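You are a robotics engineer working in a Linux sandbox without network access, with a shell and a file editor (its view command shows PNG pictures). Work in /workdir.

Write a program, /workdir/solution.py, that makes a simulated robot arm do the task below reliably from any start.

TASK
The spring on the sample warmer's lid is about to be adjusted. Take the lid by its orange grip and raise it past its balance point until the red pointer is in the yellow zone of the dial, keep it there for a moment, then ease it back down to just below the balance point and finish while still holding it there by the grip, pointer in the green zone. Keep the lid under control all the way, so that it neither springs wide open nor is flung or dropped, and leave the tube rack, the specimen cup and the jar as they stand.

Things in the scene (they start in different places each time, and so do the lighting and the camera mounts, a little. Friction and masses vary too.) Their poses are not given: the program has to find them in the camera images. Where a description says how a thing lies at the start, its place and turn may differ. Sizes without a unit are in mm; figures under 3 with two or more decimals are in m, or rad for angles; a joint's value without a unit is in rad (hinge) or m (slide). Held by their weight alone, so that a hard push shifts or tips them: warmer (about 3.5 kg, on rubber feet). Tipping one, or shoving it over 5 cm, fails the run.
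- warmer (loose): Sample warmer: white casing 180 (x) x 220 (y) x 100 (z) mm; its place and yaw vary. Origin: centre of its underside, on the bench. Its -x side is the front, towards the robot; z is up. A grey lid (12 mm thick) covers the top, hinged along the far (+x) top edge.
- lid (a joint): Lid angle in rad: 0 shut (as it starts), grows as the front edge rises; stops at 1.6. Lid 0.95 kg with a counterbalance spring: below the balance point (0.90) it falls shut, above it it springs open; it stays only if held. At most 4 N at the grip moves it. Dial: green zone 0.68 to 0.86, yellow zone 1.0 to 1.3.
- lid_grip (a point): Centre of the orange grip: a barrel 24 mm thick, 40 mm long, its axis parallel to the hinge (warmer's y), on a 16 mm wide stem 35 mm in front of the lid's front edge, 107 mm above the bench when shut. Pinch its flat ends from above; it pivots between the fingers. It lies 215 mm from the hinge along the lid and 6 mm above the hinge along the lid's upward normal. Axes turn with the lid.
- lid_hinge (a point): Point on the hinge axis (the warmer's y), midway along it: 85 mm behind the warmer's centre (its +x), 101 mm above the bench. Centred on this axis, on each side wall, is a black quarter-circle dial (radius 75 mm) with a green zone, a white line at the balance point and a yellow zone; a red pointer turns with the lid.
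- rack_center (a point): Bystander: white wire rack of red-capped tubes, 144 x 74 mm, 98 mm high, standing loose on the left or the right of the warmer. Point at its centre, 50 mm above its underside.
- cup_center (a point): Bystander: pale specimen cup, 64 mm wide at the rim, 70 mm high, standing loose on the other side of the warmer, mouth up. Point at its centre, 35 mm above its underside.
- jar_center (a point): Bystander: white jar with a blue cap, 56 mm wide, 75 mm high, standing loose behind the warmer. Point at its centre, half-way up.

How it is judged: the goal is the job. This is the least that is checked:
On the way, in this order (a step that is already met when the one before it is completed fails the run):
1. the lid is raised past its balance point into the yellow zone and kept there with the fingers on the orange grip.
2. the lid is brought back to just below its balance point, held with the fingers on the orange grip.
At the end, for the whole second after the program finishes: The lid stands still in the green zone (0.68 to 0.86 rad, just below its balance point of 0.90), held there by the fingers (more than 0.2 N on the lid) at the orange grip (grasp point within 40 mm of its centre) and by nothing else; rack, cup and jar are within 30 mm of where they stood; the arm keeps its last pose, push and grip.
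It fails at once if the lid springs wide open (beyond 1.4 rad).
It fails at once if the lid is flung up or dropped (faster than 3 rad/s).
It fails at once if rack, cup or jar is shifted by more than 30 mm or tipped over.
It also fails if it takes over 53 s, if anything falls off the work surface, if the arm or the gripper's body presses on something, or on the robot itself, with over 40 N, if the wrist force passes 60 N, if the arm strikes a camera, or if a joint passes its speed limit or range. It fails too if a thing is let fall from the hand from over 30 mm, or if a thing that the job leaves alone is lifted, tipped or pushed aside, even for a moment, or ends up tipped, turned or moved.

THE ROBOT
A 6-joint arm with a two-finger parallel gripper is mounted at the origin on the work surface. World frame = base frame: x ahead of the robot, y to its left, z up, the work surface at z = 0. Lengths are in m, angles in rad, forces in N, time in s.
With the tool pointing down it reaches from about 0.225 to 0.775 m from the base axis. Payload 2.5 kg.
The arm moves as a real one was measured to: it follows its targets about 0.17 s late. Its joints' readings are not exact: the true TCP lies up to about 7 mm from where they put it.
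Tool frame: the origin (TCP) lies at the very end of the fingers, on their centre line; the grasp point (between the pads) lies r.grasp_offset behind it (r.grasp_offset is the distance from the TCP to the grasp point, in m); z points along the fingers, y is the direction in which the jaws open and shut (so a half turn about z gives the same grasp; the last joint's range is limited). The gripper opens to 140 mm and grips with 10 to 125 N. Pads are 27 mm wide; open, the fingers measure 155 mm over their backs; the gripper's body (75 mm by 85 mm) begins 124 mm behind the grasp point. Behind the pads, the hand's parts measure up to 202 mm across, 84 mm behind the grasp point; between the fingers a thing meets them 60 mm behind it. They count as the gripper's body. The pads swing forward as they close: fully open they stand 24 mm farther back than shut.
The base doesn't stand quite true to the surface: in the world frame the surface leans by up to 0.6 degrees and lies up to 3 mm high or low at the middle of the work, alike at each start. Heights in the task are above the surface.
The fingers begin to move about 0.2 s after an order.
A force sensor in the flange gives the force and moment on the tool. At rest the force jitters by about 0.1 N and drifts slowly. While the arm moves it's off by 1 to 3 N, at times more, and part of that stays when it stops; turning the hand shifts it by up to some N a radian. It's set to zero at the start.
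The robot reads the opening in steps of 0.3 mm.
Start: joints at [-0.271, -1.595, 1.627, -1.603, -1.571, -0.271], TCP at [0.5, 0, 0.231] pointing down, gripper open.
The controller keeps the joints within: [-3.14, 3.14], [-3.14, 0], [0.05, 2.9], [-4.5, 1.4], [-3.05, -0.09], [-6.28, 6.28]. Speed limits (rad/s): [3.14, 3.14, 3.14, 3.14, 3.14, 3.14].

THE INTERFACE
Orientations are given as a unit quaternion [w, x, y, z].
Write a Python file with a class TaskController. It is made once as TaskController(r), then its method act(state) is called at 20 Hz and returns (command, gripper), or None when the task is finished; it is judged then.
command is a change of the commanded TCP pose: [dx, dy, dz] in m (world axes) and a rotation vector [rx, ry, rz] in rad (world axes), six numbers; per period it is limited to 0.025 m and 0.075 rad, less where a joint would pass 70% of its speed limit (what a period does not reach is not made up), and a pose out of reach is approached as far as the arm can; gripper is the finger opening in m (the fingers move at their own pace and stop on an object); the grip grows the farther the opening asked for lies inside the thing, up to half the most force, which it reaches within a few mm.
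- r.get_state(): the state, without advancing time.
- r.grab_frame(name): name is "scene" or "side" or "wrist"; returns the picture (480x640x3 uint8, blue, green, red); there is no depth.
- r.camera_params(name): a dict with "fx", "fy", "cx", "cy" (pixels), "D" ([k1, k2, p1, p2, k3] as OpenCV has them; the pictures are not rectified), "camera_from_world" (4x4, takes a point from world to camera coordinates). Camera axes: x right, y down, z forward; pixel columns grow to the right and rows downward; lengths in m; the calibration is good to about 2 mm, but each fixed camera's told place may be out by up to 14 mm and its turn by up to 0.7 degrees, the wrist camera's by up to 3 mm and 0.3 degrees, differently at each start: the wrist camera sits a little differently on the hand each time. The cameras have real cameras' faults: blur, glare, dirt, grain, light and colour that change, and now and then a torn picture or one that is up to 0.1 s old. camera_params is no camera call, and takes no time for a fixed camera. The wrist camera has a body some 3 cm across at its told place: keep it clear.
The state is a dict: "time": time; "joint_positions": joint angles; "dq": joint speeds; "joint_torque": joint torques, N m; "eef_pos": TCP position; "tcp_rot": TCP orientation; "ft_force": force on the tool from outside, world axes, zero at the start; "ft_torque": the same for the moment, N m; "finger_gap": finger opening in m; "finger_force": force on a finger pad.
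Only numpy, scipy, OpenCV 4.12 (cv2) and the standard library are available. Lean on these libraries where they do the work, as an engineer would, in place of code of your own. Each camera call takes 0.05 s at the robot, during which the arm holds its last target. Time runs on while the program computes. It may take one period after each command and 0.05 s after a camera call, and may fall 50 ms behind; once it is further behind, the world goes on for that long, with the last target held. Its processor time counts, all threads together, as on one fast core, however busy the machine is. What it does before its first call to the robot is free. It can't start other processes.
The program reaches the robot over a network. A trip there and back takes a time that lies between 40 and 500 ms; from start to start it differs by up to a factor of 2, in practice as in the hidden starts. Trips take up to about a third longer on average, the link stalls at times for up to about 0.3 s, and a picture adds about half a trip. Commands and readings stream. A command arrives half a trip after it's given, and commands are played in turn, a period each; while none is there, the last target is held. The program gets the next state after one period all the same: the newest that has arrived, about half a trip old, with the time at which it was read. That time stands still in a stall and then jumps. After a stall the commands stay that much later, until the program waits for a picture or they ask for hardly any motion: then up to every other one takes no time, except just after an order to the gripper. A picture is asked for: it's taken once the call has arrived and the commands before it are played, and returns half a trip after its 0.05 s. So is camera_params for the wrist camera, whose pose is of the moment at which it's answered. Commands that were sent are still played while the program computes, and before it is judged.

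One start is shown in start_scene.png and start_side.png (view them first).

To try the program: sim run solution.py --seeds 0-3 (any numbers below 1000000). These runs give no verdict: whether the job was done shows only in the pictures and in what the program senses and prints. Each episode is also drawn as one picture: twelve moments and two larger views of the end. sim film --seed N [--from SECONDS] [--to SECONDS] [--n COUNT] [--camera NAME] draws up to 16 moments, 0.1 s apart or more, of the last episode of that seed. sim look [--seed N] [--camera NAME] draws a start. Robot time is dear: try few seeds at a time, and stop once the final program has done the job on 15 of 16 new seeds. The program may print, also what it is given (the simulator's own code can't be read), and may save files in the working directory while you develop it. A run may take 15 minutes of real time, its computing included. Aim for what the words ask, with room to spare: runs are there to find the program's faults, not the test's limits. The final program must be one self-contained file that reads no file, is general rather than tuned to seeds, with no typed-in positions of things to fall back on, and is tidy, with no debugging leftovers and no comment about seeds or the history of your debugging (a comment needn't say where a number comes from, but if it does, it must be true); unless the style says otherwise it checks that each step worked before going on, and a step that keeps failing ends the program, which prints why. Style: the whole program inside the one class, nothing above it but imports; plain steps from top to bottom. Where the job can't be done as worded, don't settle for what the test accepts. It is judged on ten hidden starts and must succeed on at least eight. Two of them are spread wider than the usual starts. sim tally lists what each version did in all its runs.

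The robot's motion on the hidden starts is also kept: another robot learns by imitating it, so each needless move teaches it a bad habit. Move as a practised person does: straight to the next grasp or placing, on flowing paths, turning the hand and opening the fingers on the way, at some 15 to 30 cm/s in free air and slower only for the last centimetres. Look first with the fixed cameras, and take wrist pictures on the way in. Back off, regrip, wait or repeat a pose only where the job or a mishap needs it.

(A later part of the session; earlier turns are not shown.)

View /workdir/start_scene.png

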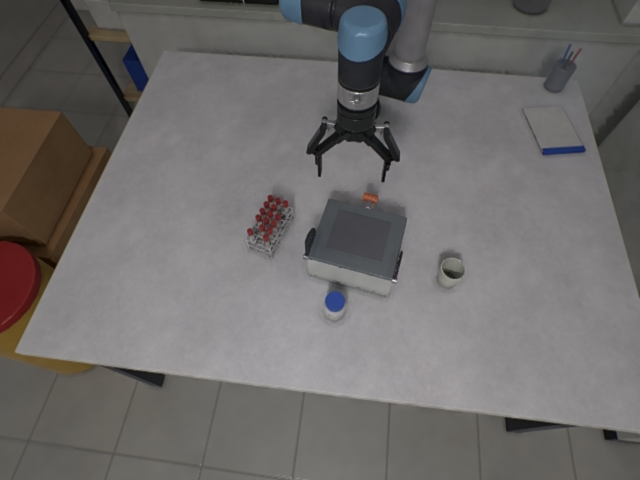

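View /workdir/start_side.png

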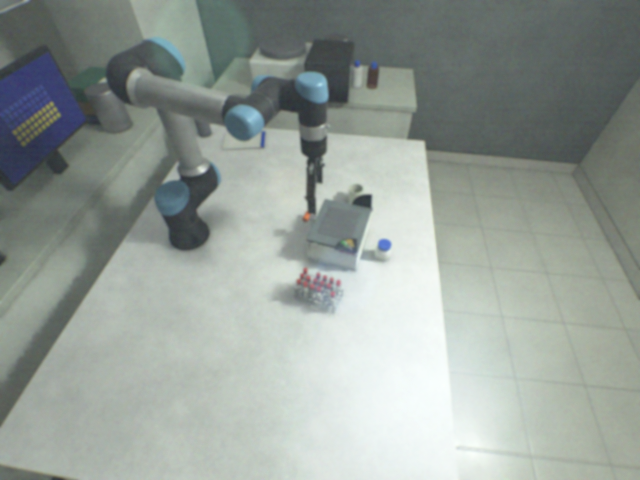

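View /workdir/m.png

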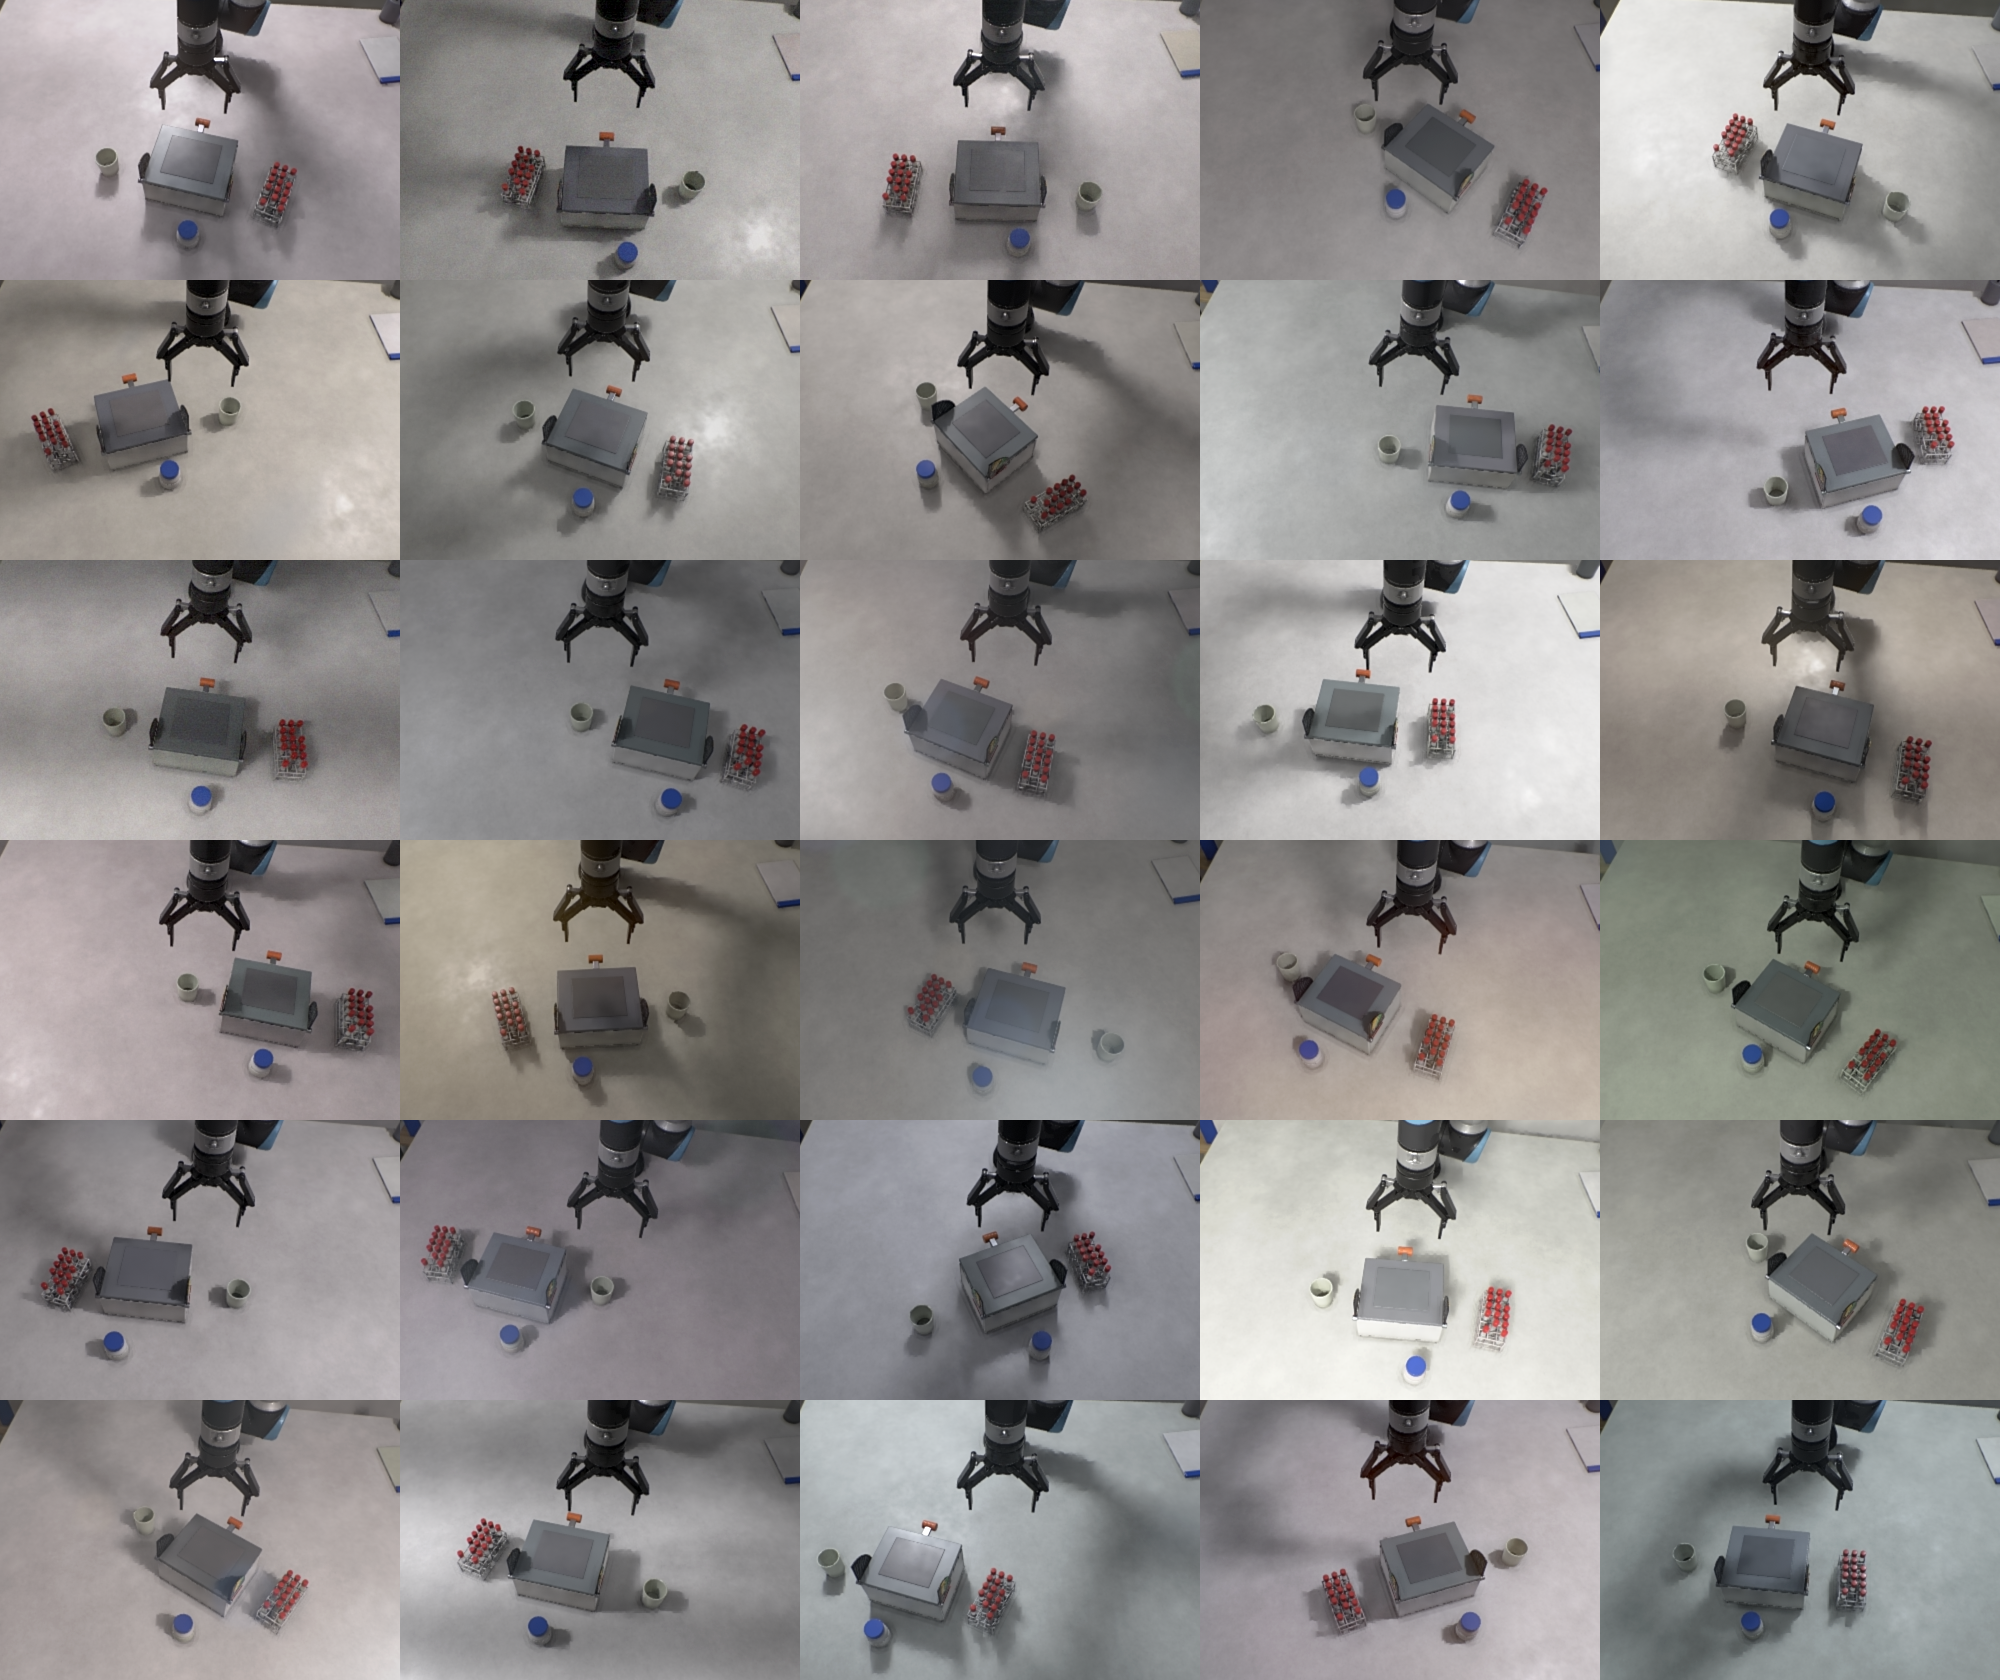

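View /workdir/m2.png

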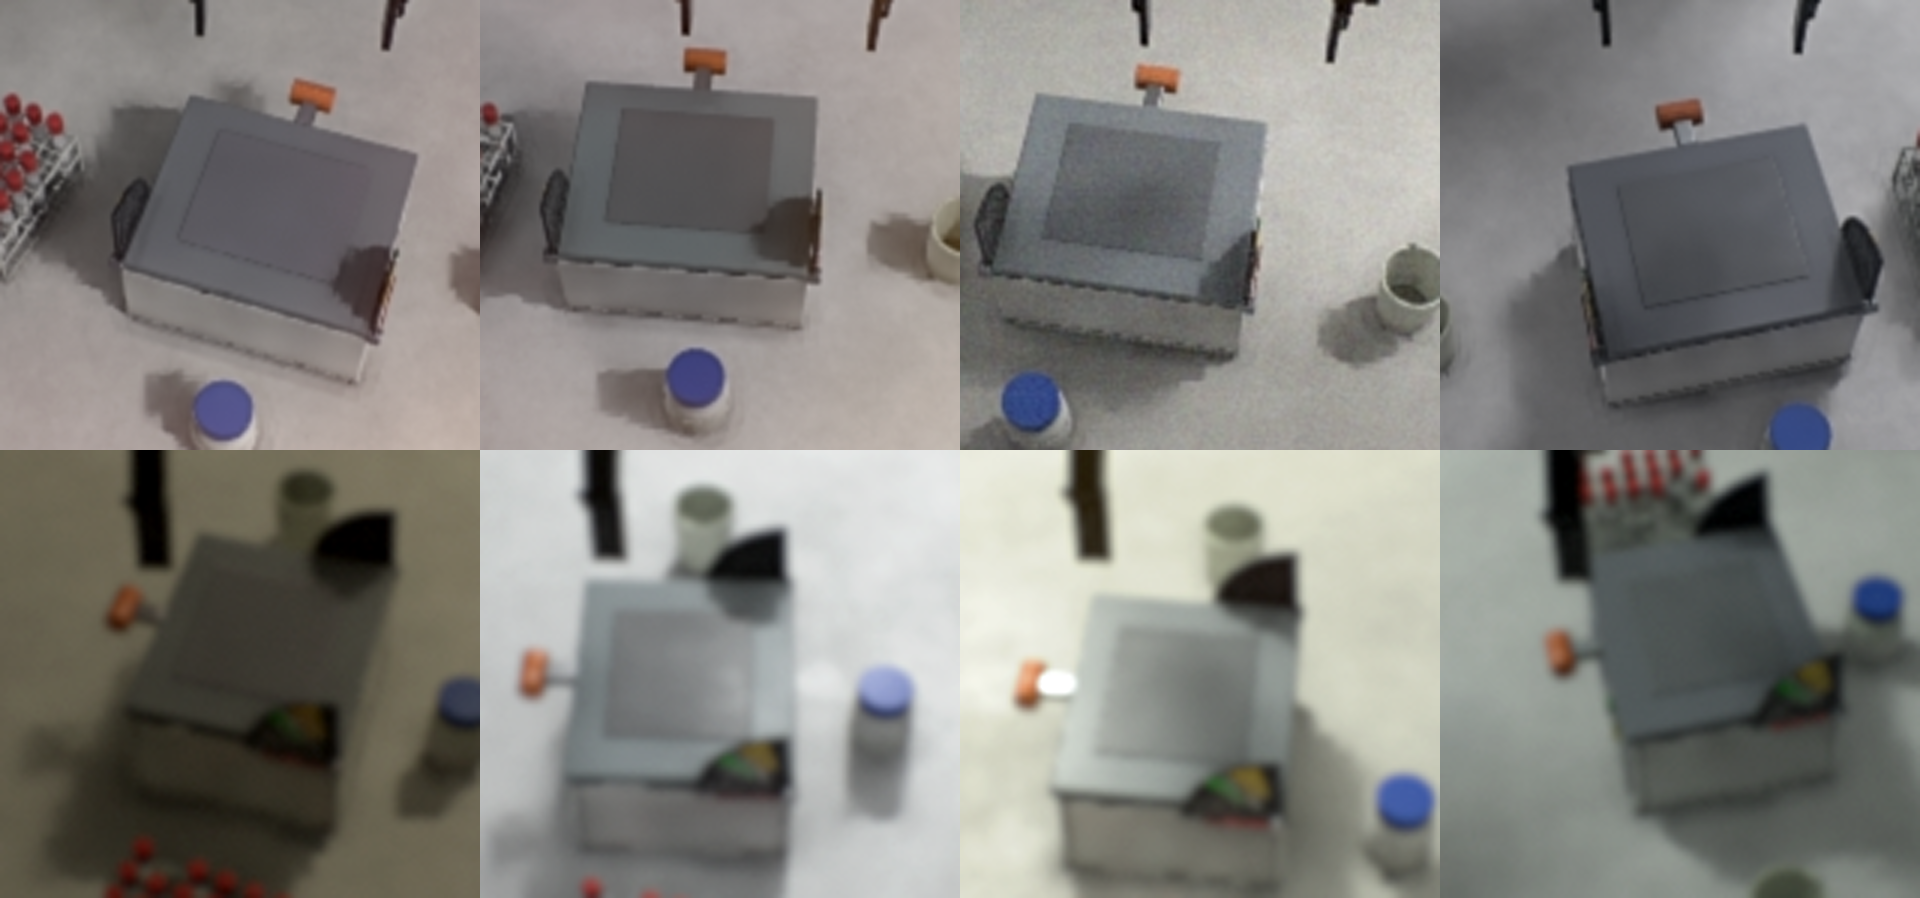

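```bash
cd /workdir; cat > rect.py <<'E'
import cv2,numpy as np,pickle,glob
out=[]
for f in sorted(glob.glob('data/p_*'))[1:3]:
    d=pickle.load(open(f,'rb')); im,c=d['wrist']; T=c['camera_from_world']
    K=np.array([[c['fx'],0,c['cx']],[0,c['fy'],c['cy']],[0,0,1]])
    X,Y=np.meshgrid(0.76-np.arange(960)/3000,0.12-np.arange(960)/3000,indexing='ij')
    P=np.stack([X,Y,0*X+.113],-1)@T[:3,:3].T+T[:3,3]; p=P@K.T; p=(p[...,:2]/p[...,2:]).astype('f4')
    out.append(cv2.remap(im,p,None,cv2.INTER_CUBIC))
cv2.imwrite('m.png',np.hstack(out))
E
python3 rect.py
```

View /workdir/m.png

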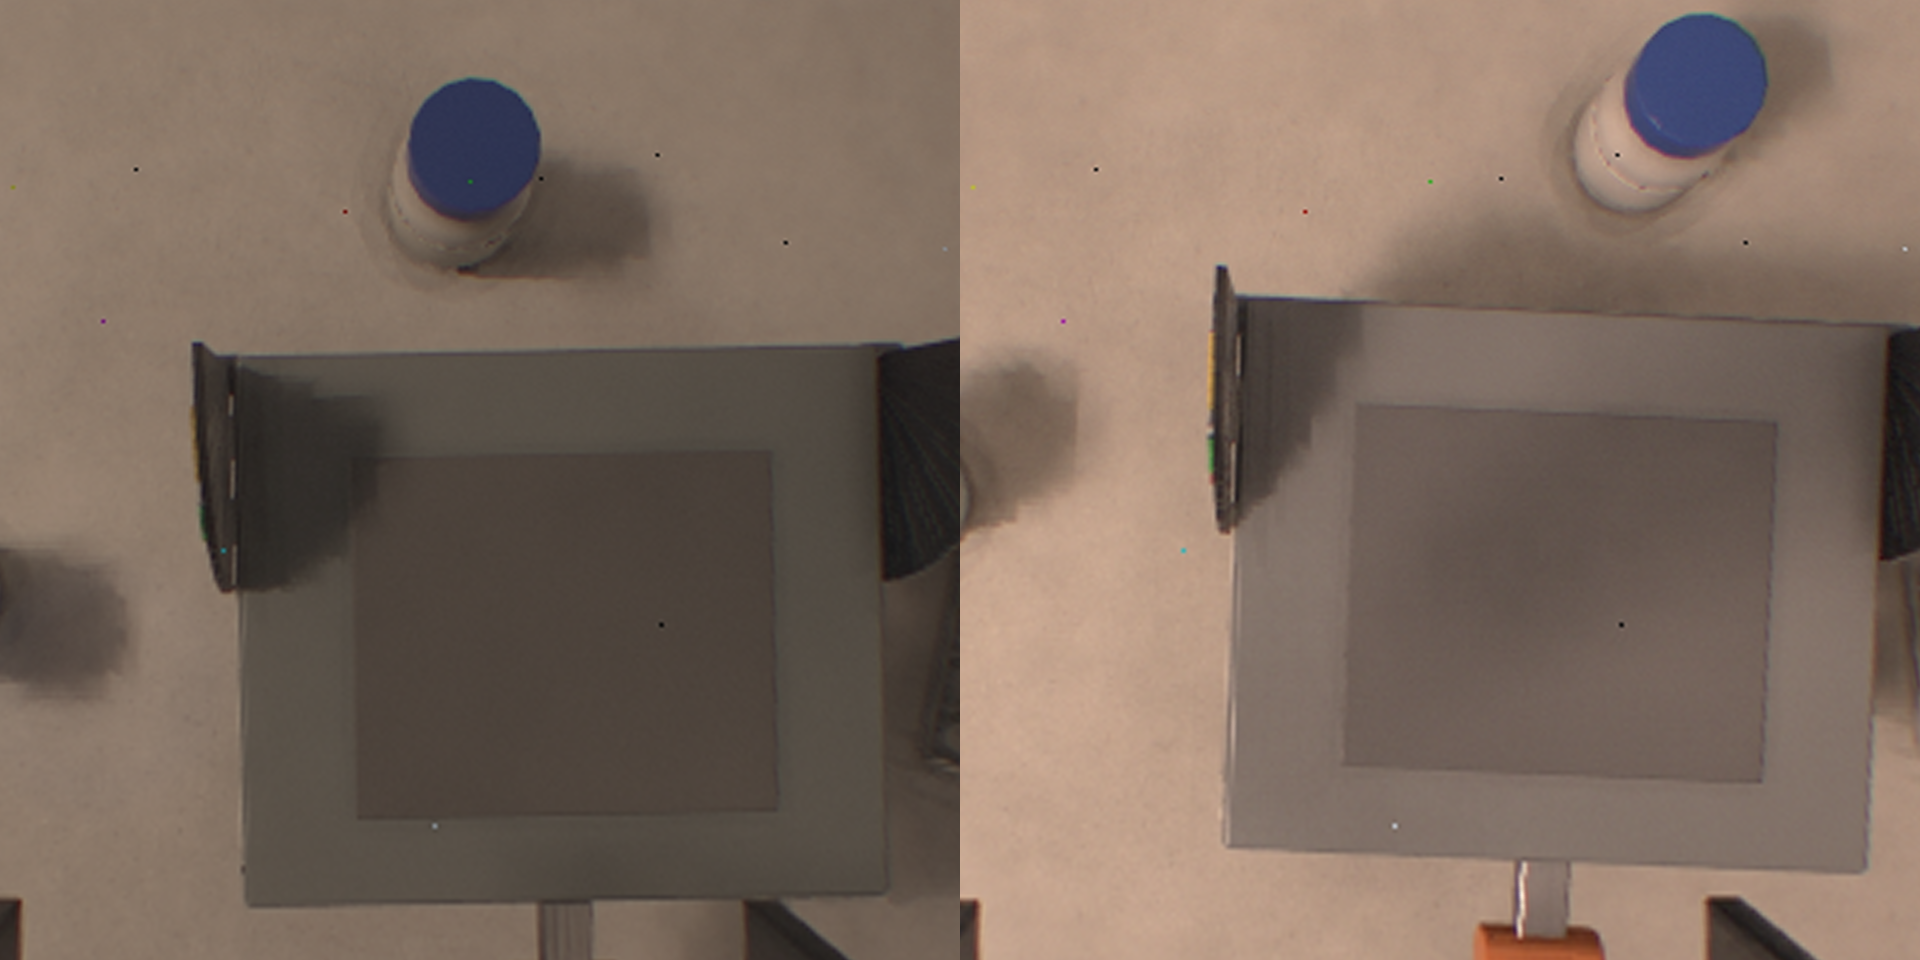

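```bash
cd /workdir; cat > solution.py <<'E'
import cv2
import numpy as np
from scipy.ndimage import map_coordinates
from scipy.optimize import least_squares
from scipy.spatial.transform import Rotation


class TaskController:
    """Raises the warmer's lid into the yellow zone, then holds it in the green one.

    A warmer pose is [x, y, z, yaw] of the grip's centre with the lid shut.
    Model points are given from that centre, along the warmer's axes.
    """

    PERIOD = 0.05
    GRIP_HEIGHT = 0.107
    GRIP_RADIUS = 0.012
    GRIP_LENGTH = 0.040
    HINGE = np.array([0.215, 0.0, -0.006])
    LID_TOP = 0.006
    LID_OUTLINE = (0.037, 0.220, 0.107)  # front x, rear x, half width
    PANEL_OUTLINE = (0.065, 0.185, 0.070)
    YELLOW = (1.0, 1.3)
    GREEN = (0.68, 0.86)

    HOVER = 0.08  # grasp point above the grip for the wrist picture
    OPENING = 0.080
    PINCH = 0.0385
    MIN_SUPPORT = 0.5  # share of the model's edges that a picture must confirm
    TRIES = 3

    class Failure(Exception):
        """A step did not work."""

    def __init__(self, r):
        self.r = r
        self.state = r.get_state()
        self.position = np.array(self.state["eef_pos"], float)
        self.rotation = Rotation.from_quat(np.roll(self.state["tcp_rot"], -1))
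        self.gap = self.state["finger_gap"]
        self.warmer = None  # best pose so far
        self.warmer_in_scene = None  # pose as the scene camera has it
        self.angle = 0.0  # commanded lid angle
        self.give = np.zeros(3)  # how far the hand has yielded to binding forces
        self.force_zero = np.zeros(3)
        self.steps = self.job()

    def act(self, state):
        self.state = state
        try:
            return next(self.steps, None)
        except self.Failure as reason:
            print(f"Stopped: {reason}")
            return None

    # ---- The job

    def job(self):
        # 1. Find the warmer with the scene camera.
        self.warmer = self.warmer_in_scene = self.find_warmer("scene")

        # 2. Go above the grip, turning the hand and setting the fingers on the way.
        self.gap = self.OPENING
        yield from self.move(self.HOVER, speed=0.20)

        # 3. Look closely, come down around the grip and pinch its ends.
        yield from self.take_grip()

        # 4. Raise the lid into the yellow zone and keep it there for a moment.
        yield from self.bring_lid_to(self.YELLOW, "yellow", rate=0.45)
        yield from self.wait(1.2)

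        # 5. Ease it down into the green zone and finish holding it.
        yield from self.bring_lid_to(self.GREEN, "green", rate=0.25)

    def find_warmer(self, name):
        for _ in range(self.TRIES):
            picture = self.r.grab_frame(name)
            pose, support = self.locate(picture, self.r.camera_params(name), self.warmer)
            if support >= self.MIN_SUPPORT:
                return pose
        raise self.Failure(f"the {name} camera does not show the lid and its grip")

    def take_grip(self):
        for _ in range(self.TRIES):
            yield from self.settle()
            self.warmer = self.find_warmer("wrist")
            if (yield from self.move(0.0, speed=0.08)):
                yield from self.pinch()
                if self.holding():
                    return
            print("Missed the grip; backing off.")
            self.gap = self.OPENING
            yield from self.wait(0.6)
            yield from self.move(self.HOVER, speed=0.10)
        raise self.Failure("could not take hold of the grip")

    def pinch(self):
        self.gap = self.PINCH
        yield from self.wait(0.3)
        self.force_zero = np.array(self.state["ft_force"])
        deadline = self.state["time"] + 2.5
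        while not self.holding() and self.state["time"] < deadline:
            yield from self.wait(self.PERIOD)
        yield from self.wait(0.15)

    def holding(self):
        return (abs(self.state["finger_gap"] - self.GRIP_LENGTH) < 0.004
                and self.state["finger_force"] > 3.0)

    def bring_lid_to(self, zone, colour, rate):
        middle, tolerance = np.mean(zone), 0.3 * (zone[1] - zone[0])
        target = middle
        for _ in range(self.TRIES):
            yield from self.swing(target, rate)
            yield from self.settle()
            seen = self.lid_angle()
            if abs(seen - middle) < tolerance:
                print(f"Lid held in the {colour} zone at {seen:.2f} rad.")
                return
            target += np.clip(middle - seen, -tolerance, tolerance)
        raise self.Failure(f"the lid is at {seen:.2f} rad, not well inside the {colour} zone")

    # ---- Motion

    def command(self, position, rotation):
        step = np.r_[position - self.position, (rotation * self.rotation.inv()).as_rotvec()]
        self.position, self.rotation = position, rotation
        return step, self.gap

    def wait(self, seconds):
        for _ in range(round(seconds / self.PERIOD)):
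            yield np.zeros(6), self.gap

    def settle(self):
        """Waits until the arm has caught up with its target."""
        deadline = self.state["time"] + 1.5
        while self.state["time"] < deadline:
            near = np.linalg.norm(self.state["eef_pos"] - self.position) < 0.002
            if near and np.abs(self.state["dq"]).max() < 0.02:
                return
            yield from self.wait(self.PERIOD)

    def ramp(self, seconds):
        """Progress from 0 to 1, a value per period, starting and ending at rest."""
        count = int(np.ceil(max(seconds, 0.5) / self.PERIOD))
        return 0.5 - 0.5 * np.cos(np.pi * np.arange(1, count + 1) / count)

    def tcp_at(self, angle):
        """Where the TCP is when the hand holds the grip at this lid angle."""
        grip = self.to_world(self.opened(np.zeros(3), angle), self.warmer)
        return grip - [0, 0, self.r.grasp_offset]

    def move(self, height, speed):
        """Moves straight to a height above the shut grip; False if something is in the way."""
        start, start_rotation = self.position, self.rotation
        path = self.tcp_at(0.0) + [0, 0, height] - start
        goal_rotation = Rotation.from_euler("xz", [np.pi, self.warmer[3]])
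        turn = (goal_rotation * start_rotation.inv()).as_rotvec()
        free_force = self.state["ft_force"][2]
        for s in self.ramp(max(np.linalg.norm(path) / speed, np.linalg.norm(turn) / 0.75)):
            if height < self.HOVER and self.state["ft_force"][2] - free_force > 10.0:
                return False
            yield self.command(start + s * path, Rotation.from_rotvec(s * turn) * start_rotation)
        return True

    def swing(self, target, rate):
        """Carries the grip round the hinge, yielding to forces across its path."""
        start = self.angle
        for s in self.ramp(abs(target - start) / rate):
            force = self.state["ft_force"] - self.force_zero
            if not self.holding():
                raise self.Failure("the grip slipped out of the fingers")
            if np.linalg.norm(force) > 40.0:
                raise self.Failure("the lid is jammed")
            self.angle = start + s * (target - start)
            along = self.tcp_at(self.angle + 0.01) - self.tcp_at(self.angle)
            across = force - along * (force @ along) / (along @ along)
            excess = max(0.0, 1.0 - 3.0 / (np.linalg.norm(across) + 1e-9))
            self.give += 2e-4 * self.PERIOD * excess * across
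            yield self.command(self.tcp_at(self.angle) + self.give, self.rotation)

    # ---- Geometry

    def opened(self, points, angle):
        """Points of the shut lid, turned about the hinge."""
        return Rotation.from_rotvec([0, angle, 0]).apply(points - self.HINGE) + self.HINGE

    @staticmethod
    def to_world(points, pose):
        return Rotation.from_rotvec([0, 0, pose[3]]).apply(points) + pose[:3]

    @staticmethod
    def intrinsics(camera):
        return np.array([[camera["fx"], 0, camera["cx"]], [0, camera["fy"], camera["cy"]], [0, 0, 1]])

    def projection(self, camera):
        return self.intrinsics(camera) @ np.asarray(camera["camera_from_world"])[:3]

    def project(self, points, camera):
        """Pixels of world points in the undistorted picture."""
        return cv2.perspectiveTransform(points.reshape(-1, 1, 3), self.projection(camera)).reshape(
            points.shape[:-1] + (2,))

    def project_edges(self, edges, camera):
        """Middles and unit normals, in the picture, of edge pieces (pairs of world points)."""
        pixels = self.project(edges, camera)
        first, second = pixels[..., 0::2, :], pixels[..., 1::2, :]
        normals = (second - first)[..., ::-1] * [1, -1]
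        return (first + second) / 2, normals / (np.linalg.norm(normals, axis=-1, keepdims=True) + 1e-9)

    @staticmethod
    def pieces(lines):
        """Cuts polylines into pairs of points."""
        return np.vstack([np.repeat(line, 2, axis=0)[1:-1] for line in lines])

    def lid_edges(self):
        """The outlines of the lid's top and of the panel set into it."""
        lines = []
        for front, rear, half in (self.LID_OUTLINE, self.PANEL_OUTLINE):
            corners = np.c_[[front, front, rear, rear], [-half, half, half, -half], [self.LID_TOP] * 4]
            for a, b in zip(corners, np.roll(corners, -1, axis=0)):
                lines.append(np.linspace(a, b, round(np.linalg.norm(b - a) / 0.01)))
        return self.pieces(lines)

    def grip_edges(self, pose, camera):
        """The barrel's outline as this camera sees it."""
        eye = np.linalg.inv(camera["camera_from_world"])[:3, 3]
        view = Rotation.from_rotvec([0, 0, -pose[3]]).apply(eye - pose[:3])
        around = np.arctan2(view[2], view[0]) + np.linspace(-np.pi / 2, np.pi / 2, 9)
        arc = self.GRIP_RADIUS * np.c_[np.cos(around), np.zeros(9), np.sin(around)]
        left, right = arc + [0, self.GRIP_LENGTH / 2, 0], arc - [0, self.GRIP_LENGTH / 2, 0]
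        return self.pieces([left, right, np.linspace(left[0], right[0], 9), np.linspace(left[-1], right[-1], 9)])

    # ---- Vision

    def prepare(self, picture, camera):
        """The undistorted picture in log colours (alike in any light), and its gradients."""
        picture = cv2.undistort(picture, self.intrinsics(camera), np.asarray(camera["D"], float))
        colours = cv2.log(cv2.GaussianBlur(picture.astype(np.float32), (0, 0), 0.8) + 8)
        gradients = [cv2.Sobel(colours, -1, dx, 1 - dx, scale=1 / 8) for dx in (1, 0)]
        return colours, gradients

    @staticmethod
    def contrast(gradients, pixels, normals):
        """How sharply the colour changes along the normals, for a 2-D array of pixels."""
        gx, gy = (cv2.remap(g, pixels.astype(np.float32), None, cv2.INTER_LINEAR) for g in gradients)
        nx, ny = normals[..., :1].astype(np.float32), normals[..., 1:].astype(np.float32)
        across = np.linalg.norm(gx * nx + gy * ny, axis=-1)
        along = np.linalg.norm(gx * ny - gy * nx, axis=-1)
        return np.maximum(across - along, 0)

    def edge_scores(self, gradients, edge_sets, camera):
        """How well each set of world edges matches the picture, from 0 to 1."""
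        contrast = self.contrast(gradients, *self.project_edges(edge_sets, camera))
        return (contrast / (contrast + 0.03)).mean(axis=1)

    def orange_spots(self, colours, camera, near):
        """The most orange grip-sized spots at the grip's height, as world points."""
        cell = 0.002
        low, high = ([0.2, -0.55], [0.8, 0.55]) if near is None else (near[:2] - 0.07, near[:2] + 0.07)
        plane = np.array([[cell, 0, low[0]], [0, cell, low[1]], [0, 0, self.GRIP_HEIGHT], [0, 0, 1]])
        size = tuple(round((b - a) / cell) for a, b in zip(low, high))
        orange = cv2.warpPerspective(colours[..., 2] - colours[..., 0], self.projection(camera) @ plane, size,
                                     flags=cv2.INTER_LINEAR | cv2.WARP_INVERSE_MAP,
                                     borderMode=cv2.BORDER_REPLICATE)
        spots = cv2.GaussianBlur(orange, (0, 0), 5) - cv2.GaussianBlur(orange, (0, 0), 12)
        peaks = (spots == cv2.dilate(spots, np.ones((15, 15)))) & (spots >= 0.3 * spots.max())
        rows, columns = np.nonzero(peaks)
        best = np.argsort(-spots[peaks])[:5]
        return np.c_[columns[best], rows[best], np.ones(len(best))] @ plane[:3].T

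    def locate(self, picture, camera, near):
        """The warmer's pose, near an earlier one if given, and the share of edges that confirm it."""
        colours, gradients = self.prepare(picture, camera)
        spots = self.orange_spots(colours, camera, near)
        if len(spots) == 0:
            return None, 0.0

        # Try the lid's outline at every yaw behind each spot, then round the best spot.
        lid = self.lid_edges()
        yaws = np.arange(-1.5, 1.5, 0.025) if near is None else near[3] + np.arange(-0.1, 0.1, 0.01)
        shifts = np.mgrid[-3:4, -3:4, 0:1].reshape(3, -1).T * 0.002
        for _ in range(2):
            turned = np.array([self.to_world(lid, [0, 0, 0, yaw]) for yaw in yaws])
            scores = np.array([self.edge_scores(gradients, turned + spot, camera) for spot in spots])
            i, j = np.unravel_index(scores.argmax(), scores.shape)
            pose = np.r_[spots[i], yaws[j]]
            spots, yaws = pose[:3] + shifts, pose[3] + np.linspace(-0.06, 0.06, 9)

        edges = np.vstack([lid, self.grip_edges(pose, camera)])
        for reach in (4, 3, 2.5):
            pose, misses = self.snap(gradients, camera, edges, pose, reach)
        return pose, np.mean(np.abs(misses) < 0.8)

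    def snap(self, gradients, camera, edges, pose, reach):
        """Fits the pose to the sharpest edges within reach (pixels); also gives each piece's miss."""
        middles, normals = self.project_edges(self.to_world(edges, pose), camera)
        offsets = np.arange(-reach, reach + 0.01, 0.25)
        contrast = self.contrast(gradients, middles[:, None] + offsets[:, None] * normals[:, None], normals[:, None])
        peak = contrast.max(axis=1)
        crest = np.maximum(contrast - 0.6 * peak[:, None], 0) + 1e-9
        crest *= np.abs(offsets - offsets[contrast.argmax(axis=1), None]) <= 1.5
        found = middles + normals * (crest @ offsets / crest.sum(axis=1))[:, None]
        weights = peak / (peak + 0.03)

        def misses(trial):
            return ((self.project_edges(self.to_world(edges, trial), camera)[0] - found) * normals).sum(axis=1)

        def residuals(trial):
            return np.r_[weights * misses(trial), (trial[2] - self.GRIP_HEIGHT) / 0.01]

        pose = least_squares(residuals, pose, loss="soft_l1", f_scale=0.3, x_scale=[1, 1, 1, 8], ftol=1e-4).x
        return pose, np.where(peak > 0.01, misses(pose), np.inf)

    def lid_angle(self):
        """The lid's angle as the scene camera sees it."""
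        camera = self.r.camera_params("scene")
        lid, angles = self.lid_edges(), np.arange(0, 1.6, 0.01)
        edge_sets = np.array([self.to_world(self.opened(lid, a), self.warmer_in_scene) for a in angles])
        for _ in range(self.TRIES):
            _, gradients = self.prepare(self.r.grab_frame("scene"), camera)
            scores = self.edge_scores(gradients, edge_sets, camera)
            if scores.max() > 1.4 * np.median(scores):
                return angles[scores.argmax()]
        raise self.Failure("the scene camera does not show the raised lid")
E
cat > off.py <<'E'
import cv2,numpy as np,pickle,glob,time
from solution import TaskController as T
np.set_printoptions(precision=4,suppress=True,linewidth=200)
t=T.__new__(T)
D=[pickle.load(open(f,'rb')) for f in sorted(glob.glob('data/p_*'))]
S=[(d['scene'],d['wrist']) for d in D]+[((cv2.imread(f'looks/scene_{i}.png'),D[2]['scene'][1]),(cv2.imread(f'looks/wrist_{i}.png'),D[0]['wrist'][1])) for i in range(4,36)]
M={0:[],1:[]};V=[]
for k,(s,w) in enumerate(S):
    t0=time.process_time(); p,q=t.locate(*s,None); t1=time.process_time()
    p2,q2=t.locate(*w,p); t2=time.process_time()
    print(k,p,round(q,2),p2,round(q2,2),'%.3f %.3f'%(t1-t0,t2-t1))
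    for n,(im,c),pp,qq in ((0,s,p,q),(1,w,p2,q2)):
        e=np.vstack([t.lid_edges(),t.grip_edges(pp,c)])
        if qq>.6 and (n or k<4): M[n].append(t.snap(t.prepare(im,c)[1],c,e,pp,2.5)[1])
n=[20,17,20,17,13,11,13,11,8,8,8,8]
for k in M:
    m=np.array(M[k]); m[~np.isfinite(m)]=np.nan; print(m.shape,sum(n)); print(np.array([np.nanmedian(x) for x in np.split(m,np.cumsum(n)[:-1],1)]).round(2))
E
python3 off.py
```

```text
0 [ 0.4706  0.0274  0.1175 -0.2002] 0.62 [ 0.4565  0.0244  0.1081 -0.2156] 0.66 0.053 0.032
1 [ 0.43   -0.0531  0.11    0.0417] 0.62 [ 0.4233 -0.069   0.108   0.0186] 0.72 0.048 0.030
2 [ 0.4312 -0.0682  0.1182 -0.0379] 0.75 [ 0.4368 -0.073   0.1081 -0.041 ] 0.55 0.048 0.031
3 [ 0.4848 -0.014   0.109   0.2662] 0.6 [ 0.4693 -0.0139  0.1086  0.2592] 0.55 0.047 0.029
4 [ 0.4372  0.0094  0.11   -0.1526] 0.73 [ 0.4356  0.0224  0.1061 -0.1719] 0.73 0.045 0.030
5 [0.5033 0.0219 0.1405 0.0668] 0.57 [0.5065 0.0094 0.107  0.0674] 0.58 0.046 0.032
6 [ 0.4743 -0.0028  0.1209  0.0874] 0.61 [0.4751 0.005  0.1102 0.039 ] 0.58 0.046 0.032
7 [ 0.4432  0.1777  0.174  -0.587 ] 0.68 [ 0.4319  0.1631  0.1095 -0.618 ] 0.71 0.046 0.030
8 [ 0.4392  0.0794  0.1168 -0.235 ] 0.55 [ 0.4251  0.0596  0.1088 -0.2441] 0.68 0.044 0.027
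9 [ 0.4069 -0.202   0.1474  0.3876] 0.6 [ 0.3982 -0.2054  0.1111  0.3844] 0.49 0.044 0.030
10 [ 0.4244  0.0376  0.15   -0.2613] 0.61 [ 0.4359  0.0377  0.1074 -0.2747] 0.54 0.042 0.028
11 [ 0.4439  0.0583  0.1188 -0.7564] 0.62 [ 0.4344  0.051   0.1074 -0.7444] 0.66 0.042 0.027
12 [0.4064 0.2077 0.1176 0.0002] 0.77 [ 0.3933  0.251   0.1019 -0.1685] 0.14 0.043 0.030
13 [0.4529 0.1096 0.0998 0.3849] 0.67 [0.4623 0.1057 0.1099 0.3416] 0.57 0.044 0.029
14 [ 0.4614  0.0212  0.1463 -0.0556] 0.63 [ 0.4696  0.015   0.1077 -0.065 ] 0.64 0.044 0.029
15 [ 0.4539  0.1914  0.1571 -0.1596] 0.66 [ 0.4496  0.2023  0.1123 -0.187 ] 0.51 0.043 0.031
16 [ 0.4508 -0.0489  0.1188 -0.3131] 0.62 [ 0.4625 -0.0588  0.1091 -0.3495] 0.52 0.042 0.028
17 [ 0.4235 -0.1049  0.1157 -0.0158] 0.66 [ 0.4141 -0.0967  0.1116 -0.0825] 0.55 0.041 0.028
18 [ 0.4434  0.1037  0.1214 -0.1843] 0.56 [ 0.4422  0.0876  0.1111 -0.1863] 0.53 0.043 0.028
19 [ 0.3912  0.2066  0.1157 -0.1086] 0.69 [ 0.4008  0.209   0.1111 -0.1415] 0.55 0.041 0.029
20 [ 0.44   -0.0121  0.1268  0.1545] 0.72 [ 0.4554 -0.0021  0.1099  0.095 ] 0.71 0.042 0.026
21 [ 0.4726  0.0807  0.1485 -0.1727] 0.58 [ 0.4821  0.097   0.1083 -0.274 ] 0.68 0.042 0.027
22 [ 0.4451 -0.0707  0.1186 -0.3883] 0.71 [ 0.4457 -0.0998  0.1058 -0.3675] 0.55 0.042 0.027
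23 [ 0.462   0.0382  0.1309 -0.4426] 0.45 [ 0.4288  0.0086  0.1092 -0.4128] 0.53 0.042 0.028
24 [ 0.4355 -0.1248  0.1394 -0.0006] 0.54 [ 0.4386 -0.1331  0.1072 -0.0022] 0.49 0.043 0.029
25 [ 0.42   -0.1889  0.1076 -0.1671] 0.55 [ 0.428  -0.2154  0.106  -0.1017] 0.82 0.040 0.026
26 [ 0.432  -0.0295  0.1224  0.5226] 0.49 [ 0.4266 -0.0517  0.1082  0.4853] 0.53 0.040 0.027
27 [0.4659 0.0185 0.1146 0.0086] 0.42 [ 0.4542 -0.0088  0.1061  0.0537] 0.58 0.042 0.027
28 [ 0.4602  0.14    0.148  -0.5783] 0.51 [ 0.4315  0.1476  0.1074 -0.5957] 0.48 0.043 0.029
29 [ 0.4305  0.0991  0.1123 -0.493 ] 0.61 [ 0.4219  0.0689  0.1094 -0.4753] 0.62 0.040 0.029
30 [ 0.4416 -0.0694  0.1273 -0.128 ] 0.69 [ 0.4198 -0.0699  0.1062 -0.1616] 0.62 0.043 0.030
31 [ 0.4694 -0.1933  0.1076 -0.1835] 0.55 [ 0.4596 -0.1989  0.1076 -0.2514] 0.62 0.041 0.026
32 [0.4494 0.0337 0.1375 0.4167] 0.66 [0.4637 0.0284 0.1099 0.3613] 0.53 0.041 0.028
33 [ 0.4411 -0.0755  0.1173  0.0065] 0.64 [ 0.4531 -0.0913  0.1081 -0.0002] 0.67 0.038 0.027
34 [ 0.4241  0.13    0.1551 -0.1423] 0.6 [ 0.4249  0.1337  0.1104 -0.1445] 0.62 0.043 0.031
35 [0.4391 0.029  0.1385 0.2935] 0.76 [0.4321 0.0372 0.1079 0.2615] 0.68 0.042 0.027
(4, 154) 154
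[-0.04 -0.02 -0.29  0.3  -0.67  1.09 -0.08 -0.64  0.18  0.23  0.4  -0.45]
(16, 154) 154
[-0.26  0.1   0.05  0.23 -0.12 -0.51 -0.73 -0.61 -0.25  0.2   0.3  -0.85]
```

```bash
cd /workdir; cat > avg.py <<'E'
exec(open('off.py').read().split('M={')[0])
A=[];B=[]
for k,(s,w) in enumerate(S):
    p,q=t.locate(*s,None); p2,q2=t.locate(*w,p)
    X,Y=np.meshgrid(0.24-np.arange(1080)/4000,0.125-np.arange(1000)/4000,indexing='ij')
    G=np.stack([X,Y,0*X+.006],-1).reshape(-1,3)
    if q2>.45 and abs(p2[1])<.08:
        px=t.project(t.to_world(G,p2),w[1]).reshape(1080,1000,2).astype('f4')
        a=cv2.remap(w[0],px,None,cv2.INTER_CUBIC).astype('f4'); A.append(a/a.mean((0,1))*110)
    if k<4:
        px=t.project(t.to_world(G,p),s[1]).reshape(1080,1000,2).astype('f4')
        a=cv2.remap(cv2.undistort(s[0],t.intrinsics(s[1]),s[1]['D']),px,None,cv2.INTER_CUBIC).astype('f4'); B.append(a/a.mean((0,1))*110)
cv2.imwrite('m.png',np.hstack([np.mean(A,0),np.mean(B,0)]))
from scipy.signal import find_peaks
R=[]
for a in A:
    g=a.mean(2)
    gx=np.abs(np.gradient(g[:,280:400].mean(1))); gy=np.abs(np.gradient(g[550:660].mean(0)))
    f=lambda g,c,o:o-(int((o-c)*4)-16+g[int((o-c)*4)-16:int((o-c)*4)+16].argmax())/4
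    R.append([f(gx,c,240) for c in (37,65,185,220)]+[f(gy,c,125) for c in (107,70,-70,-107)])
print(np.array(R));print(np.median(R,0))
E
python3 avg.py
```

View /workdir/m.png

```text
[[  35.75   66.25  185.25  220.    107.25   73.5   -70.   -106.5 ]
 [  36.5    64.5   185.5   220.    107.     69.    -71.25 -106.25]
 [  36.5    65.25  186.25  218.75  107.5    68.25  -71.5  -107.25]
 [  36.5    63.5   186.5   220.25  107.     72.25  -69.25 -107.25]
 [  36.5    65.25  185.5   219.75  107.     70.25  -70.5  -107.  ]
 [  36.75   65.5   187.25  220.25  106.75   68.25  -71.25 -107.75]
 [  38.5    66.75  186.25  218.5   107.     70.5   -70.25 -107.25]
 [  36.5    65.5   184.75  220.25  107.5    69.5   -70.25 -107.25]
 [  36.5    66.75  186.    218.5   107.     70.25  -70.75 -106.75]
 [  36.25   65.    185.5   218.25  105.75   70.    -71.5  -107.  ]
 [  37.5    64.75  186.25  219.75  106.     70.75  -70.75 -107.25]
 [  36.     65.25  186.25  219.5   106.     70.    -70.   -106.25]
 [  36.5    65.5   186.    219.5   107.     70.25  -70.25 -106.75]
 [  37.     65.5   184.25  218.5   106.25   69.25  -70.   -107.25]
 [  37.75   64.75  186.25  219.    106.     71.    -70.5  -107.25]
 [  37.5    64.75  186.    217.75  107.75   70.75  -73.5  -107.25]
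 [  36.5    66.    185.    220.25  107.5    69.75  -69.5  -105.75]
 [  36.     64.75  185.75  220.    105.5    69.5   -73.   -107.  ]
 [  36.5    65.5   186.5   220.    107.     72.    -70.25 -106.  ]
 [  36.75   66.25  185.5   219.5   107.     71.    -69.5  -106.75]]
[  36.5     65.375  186.     219.625  107.      70.25   -70.375 -107.   ]
[ WARN:0@4.684] global loadsave.cpp:1063 imwrite_ Unsupported depth image for selected encoder is fallbacked to CV_8U.
```

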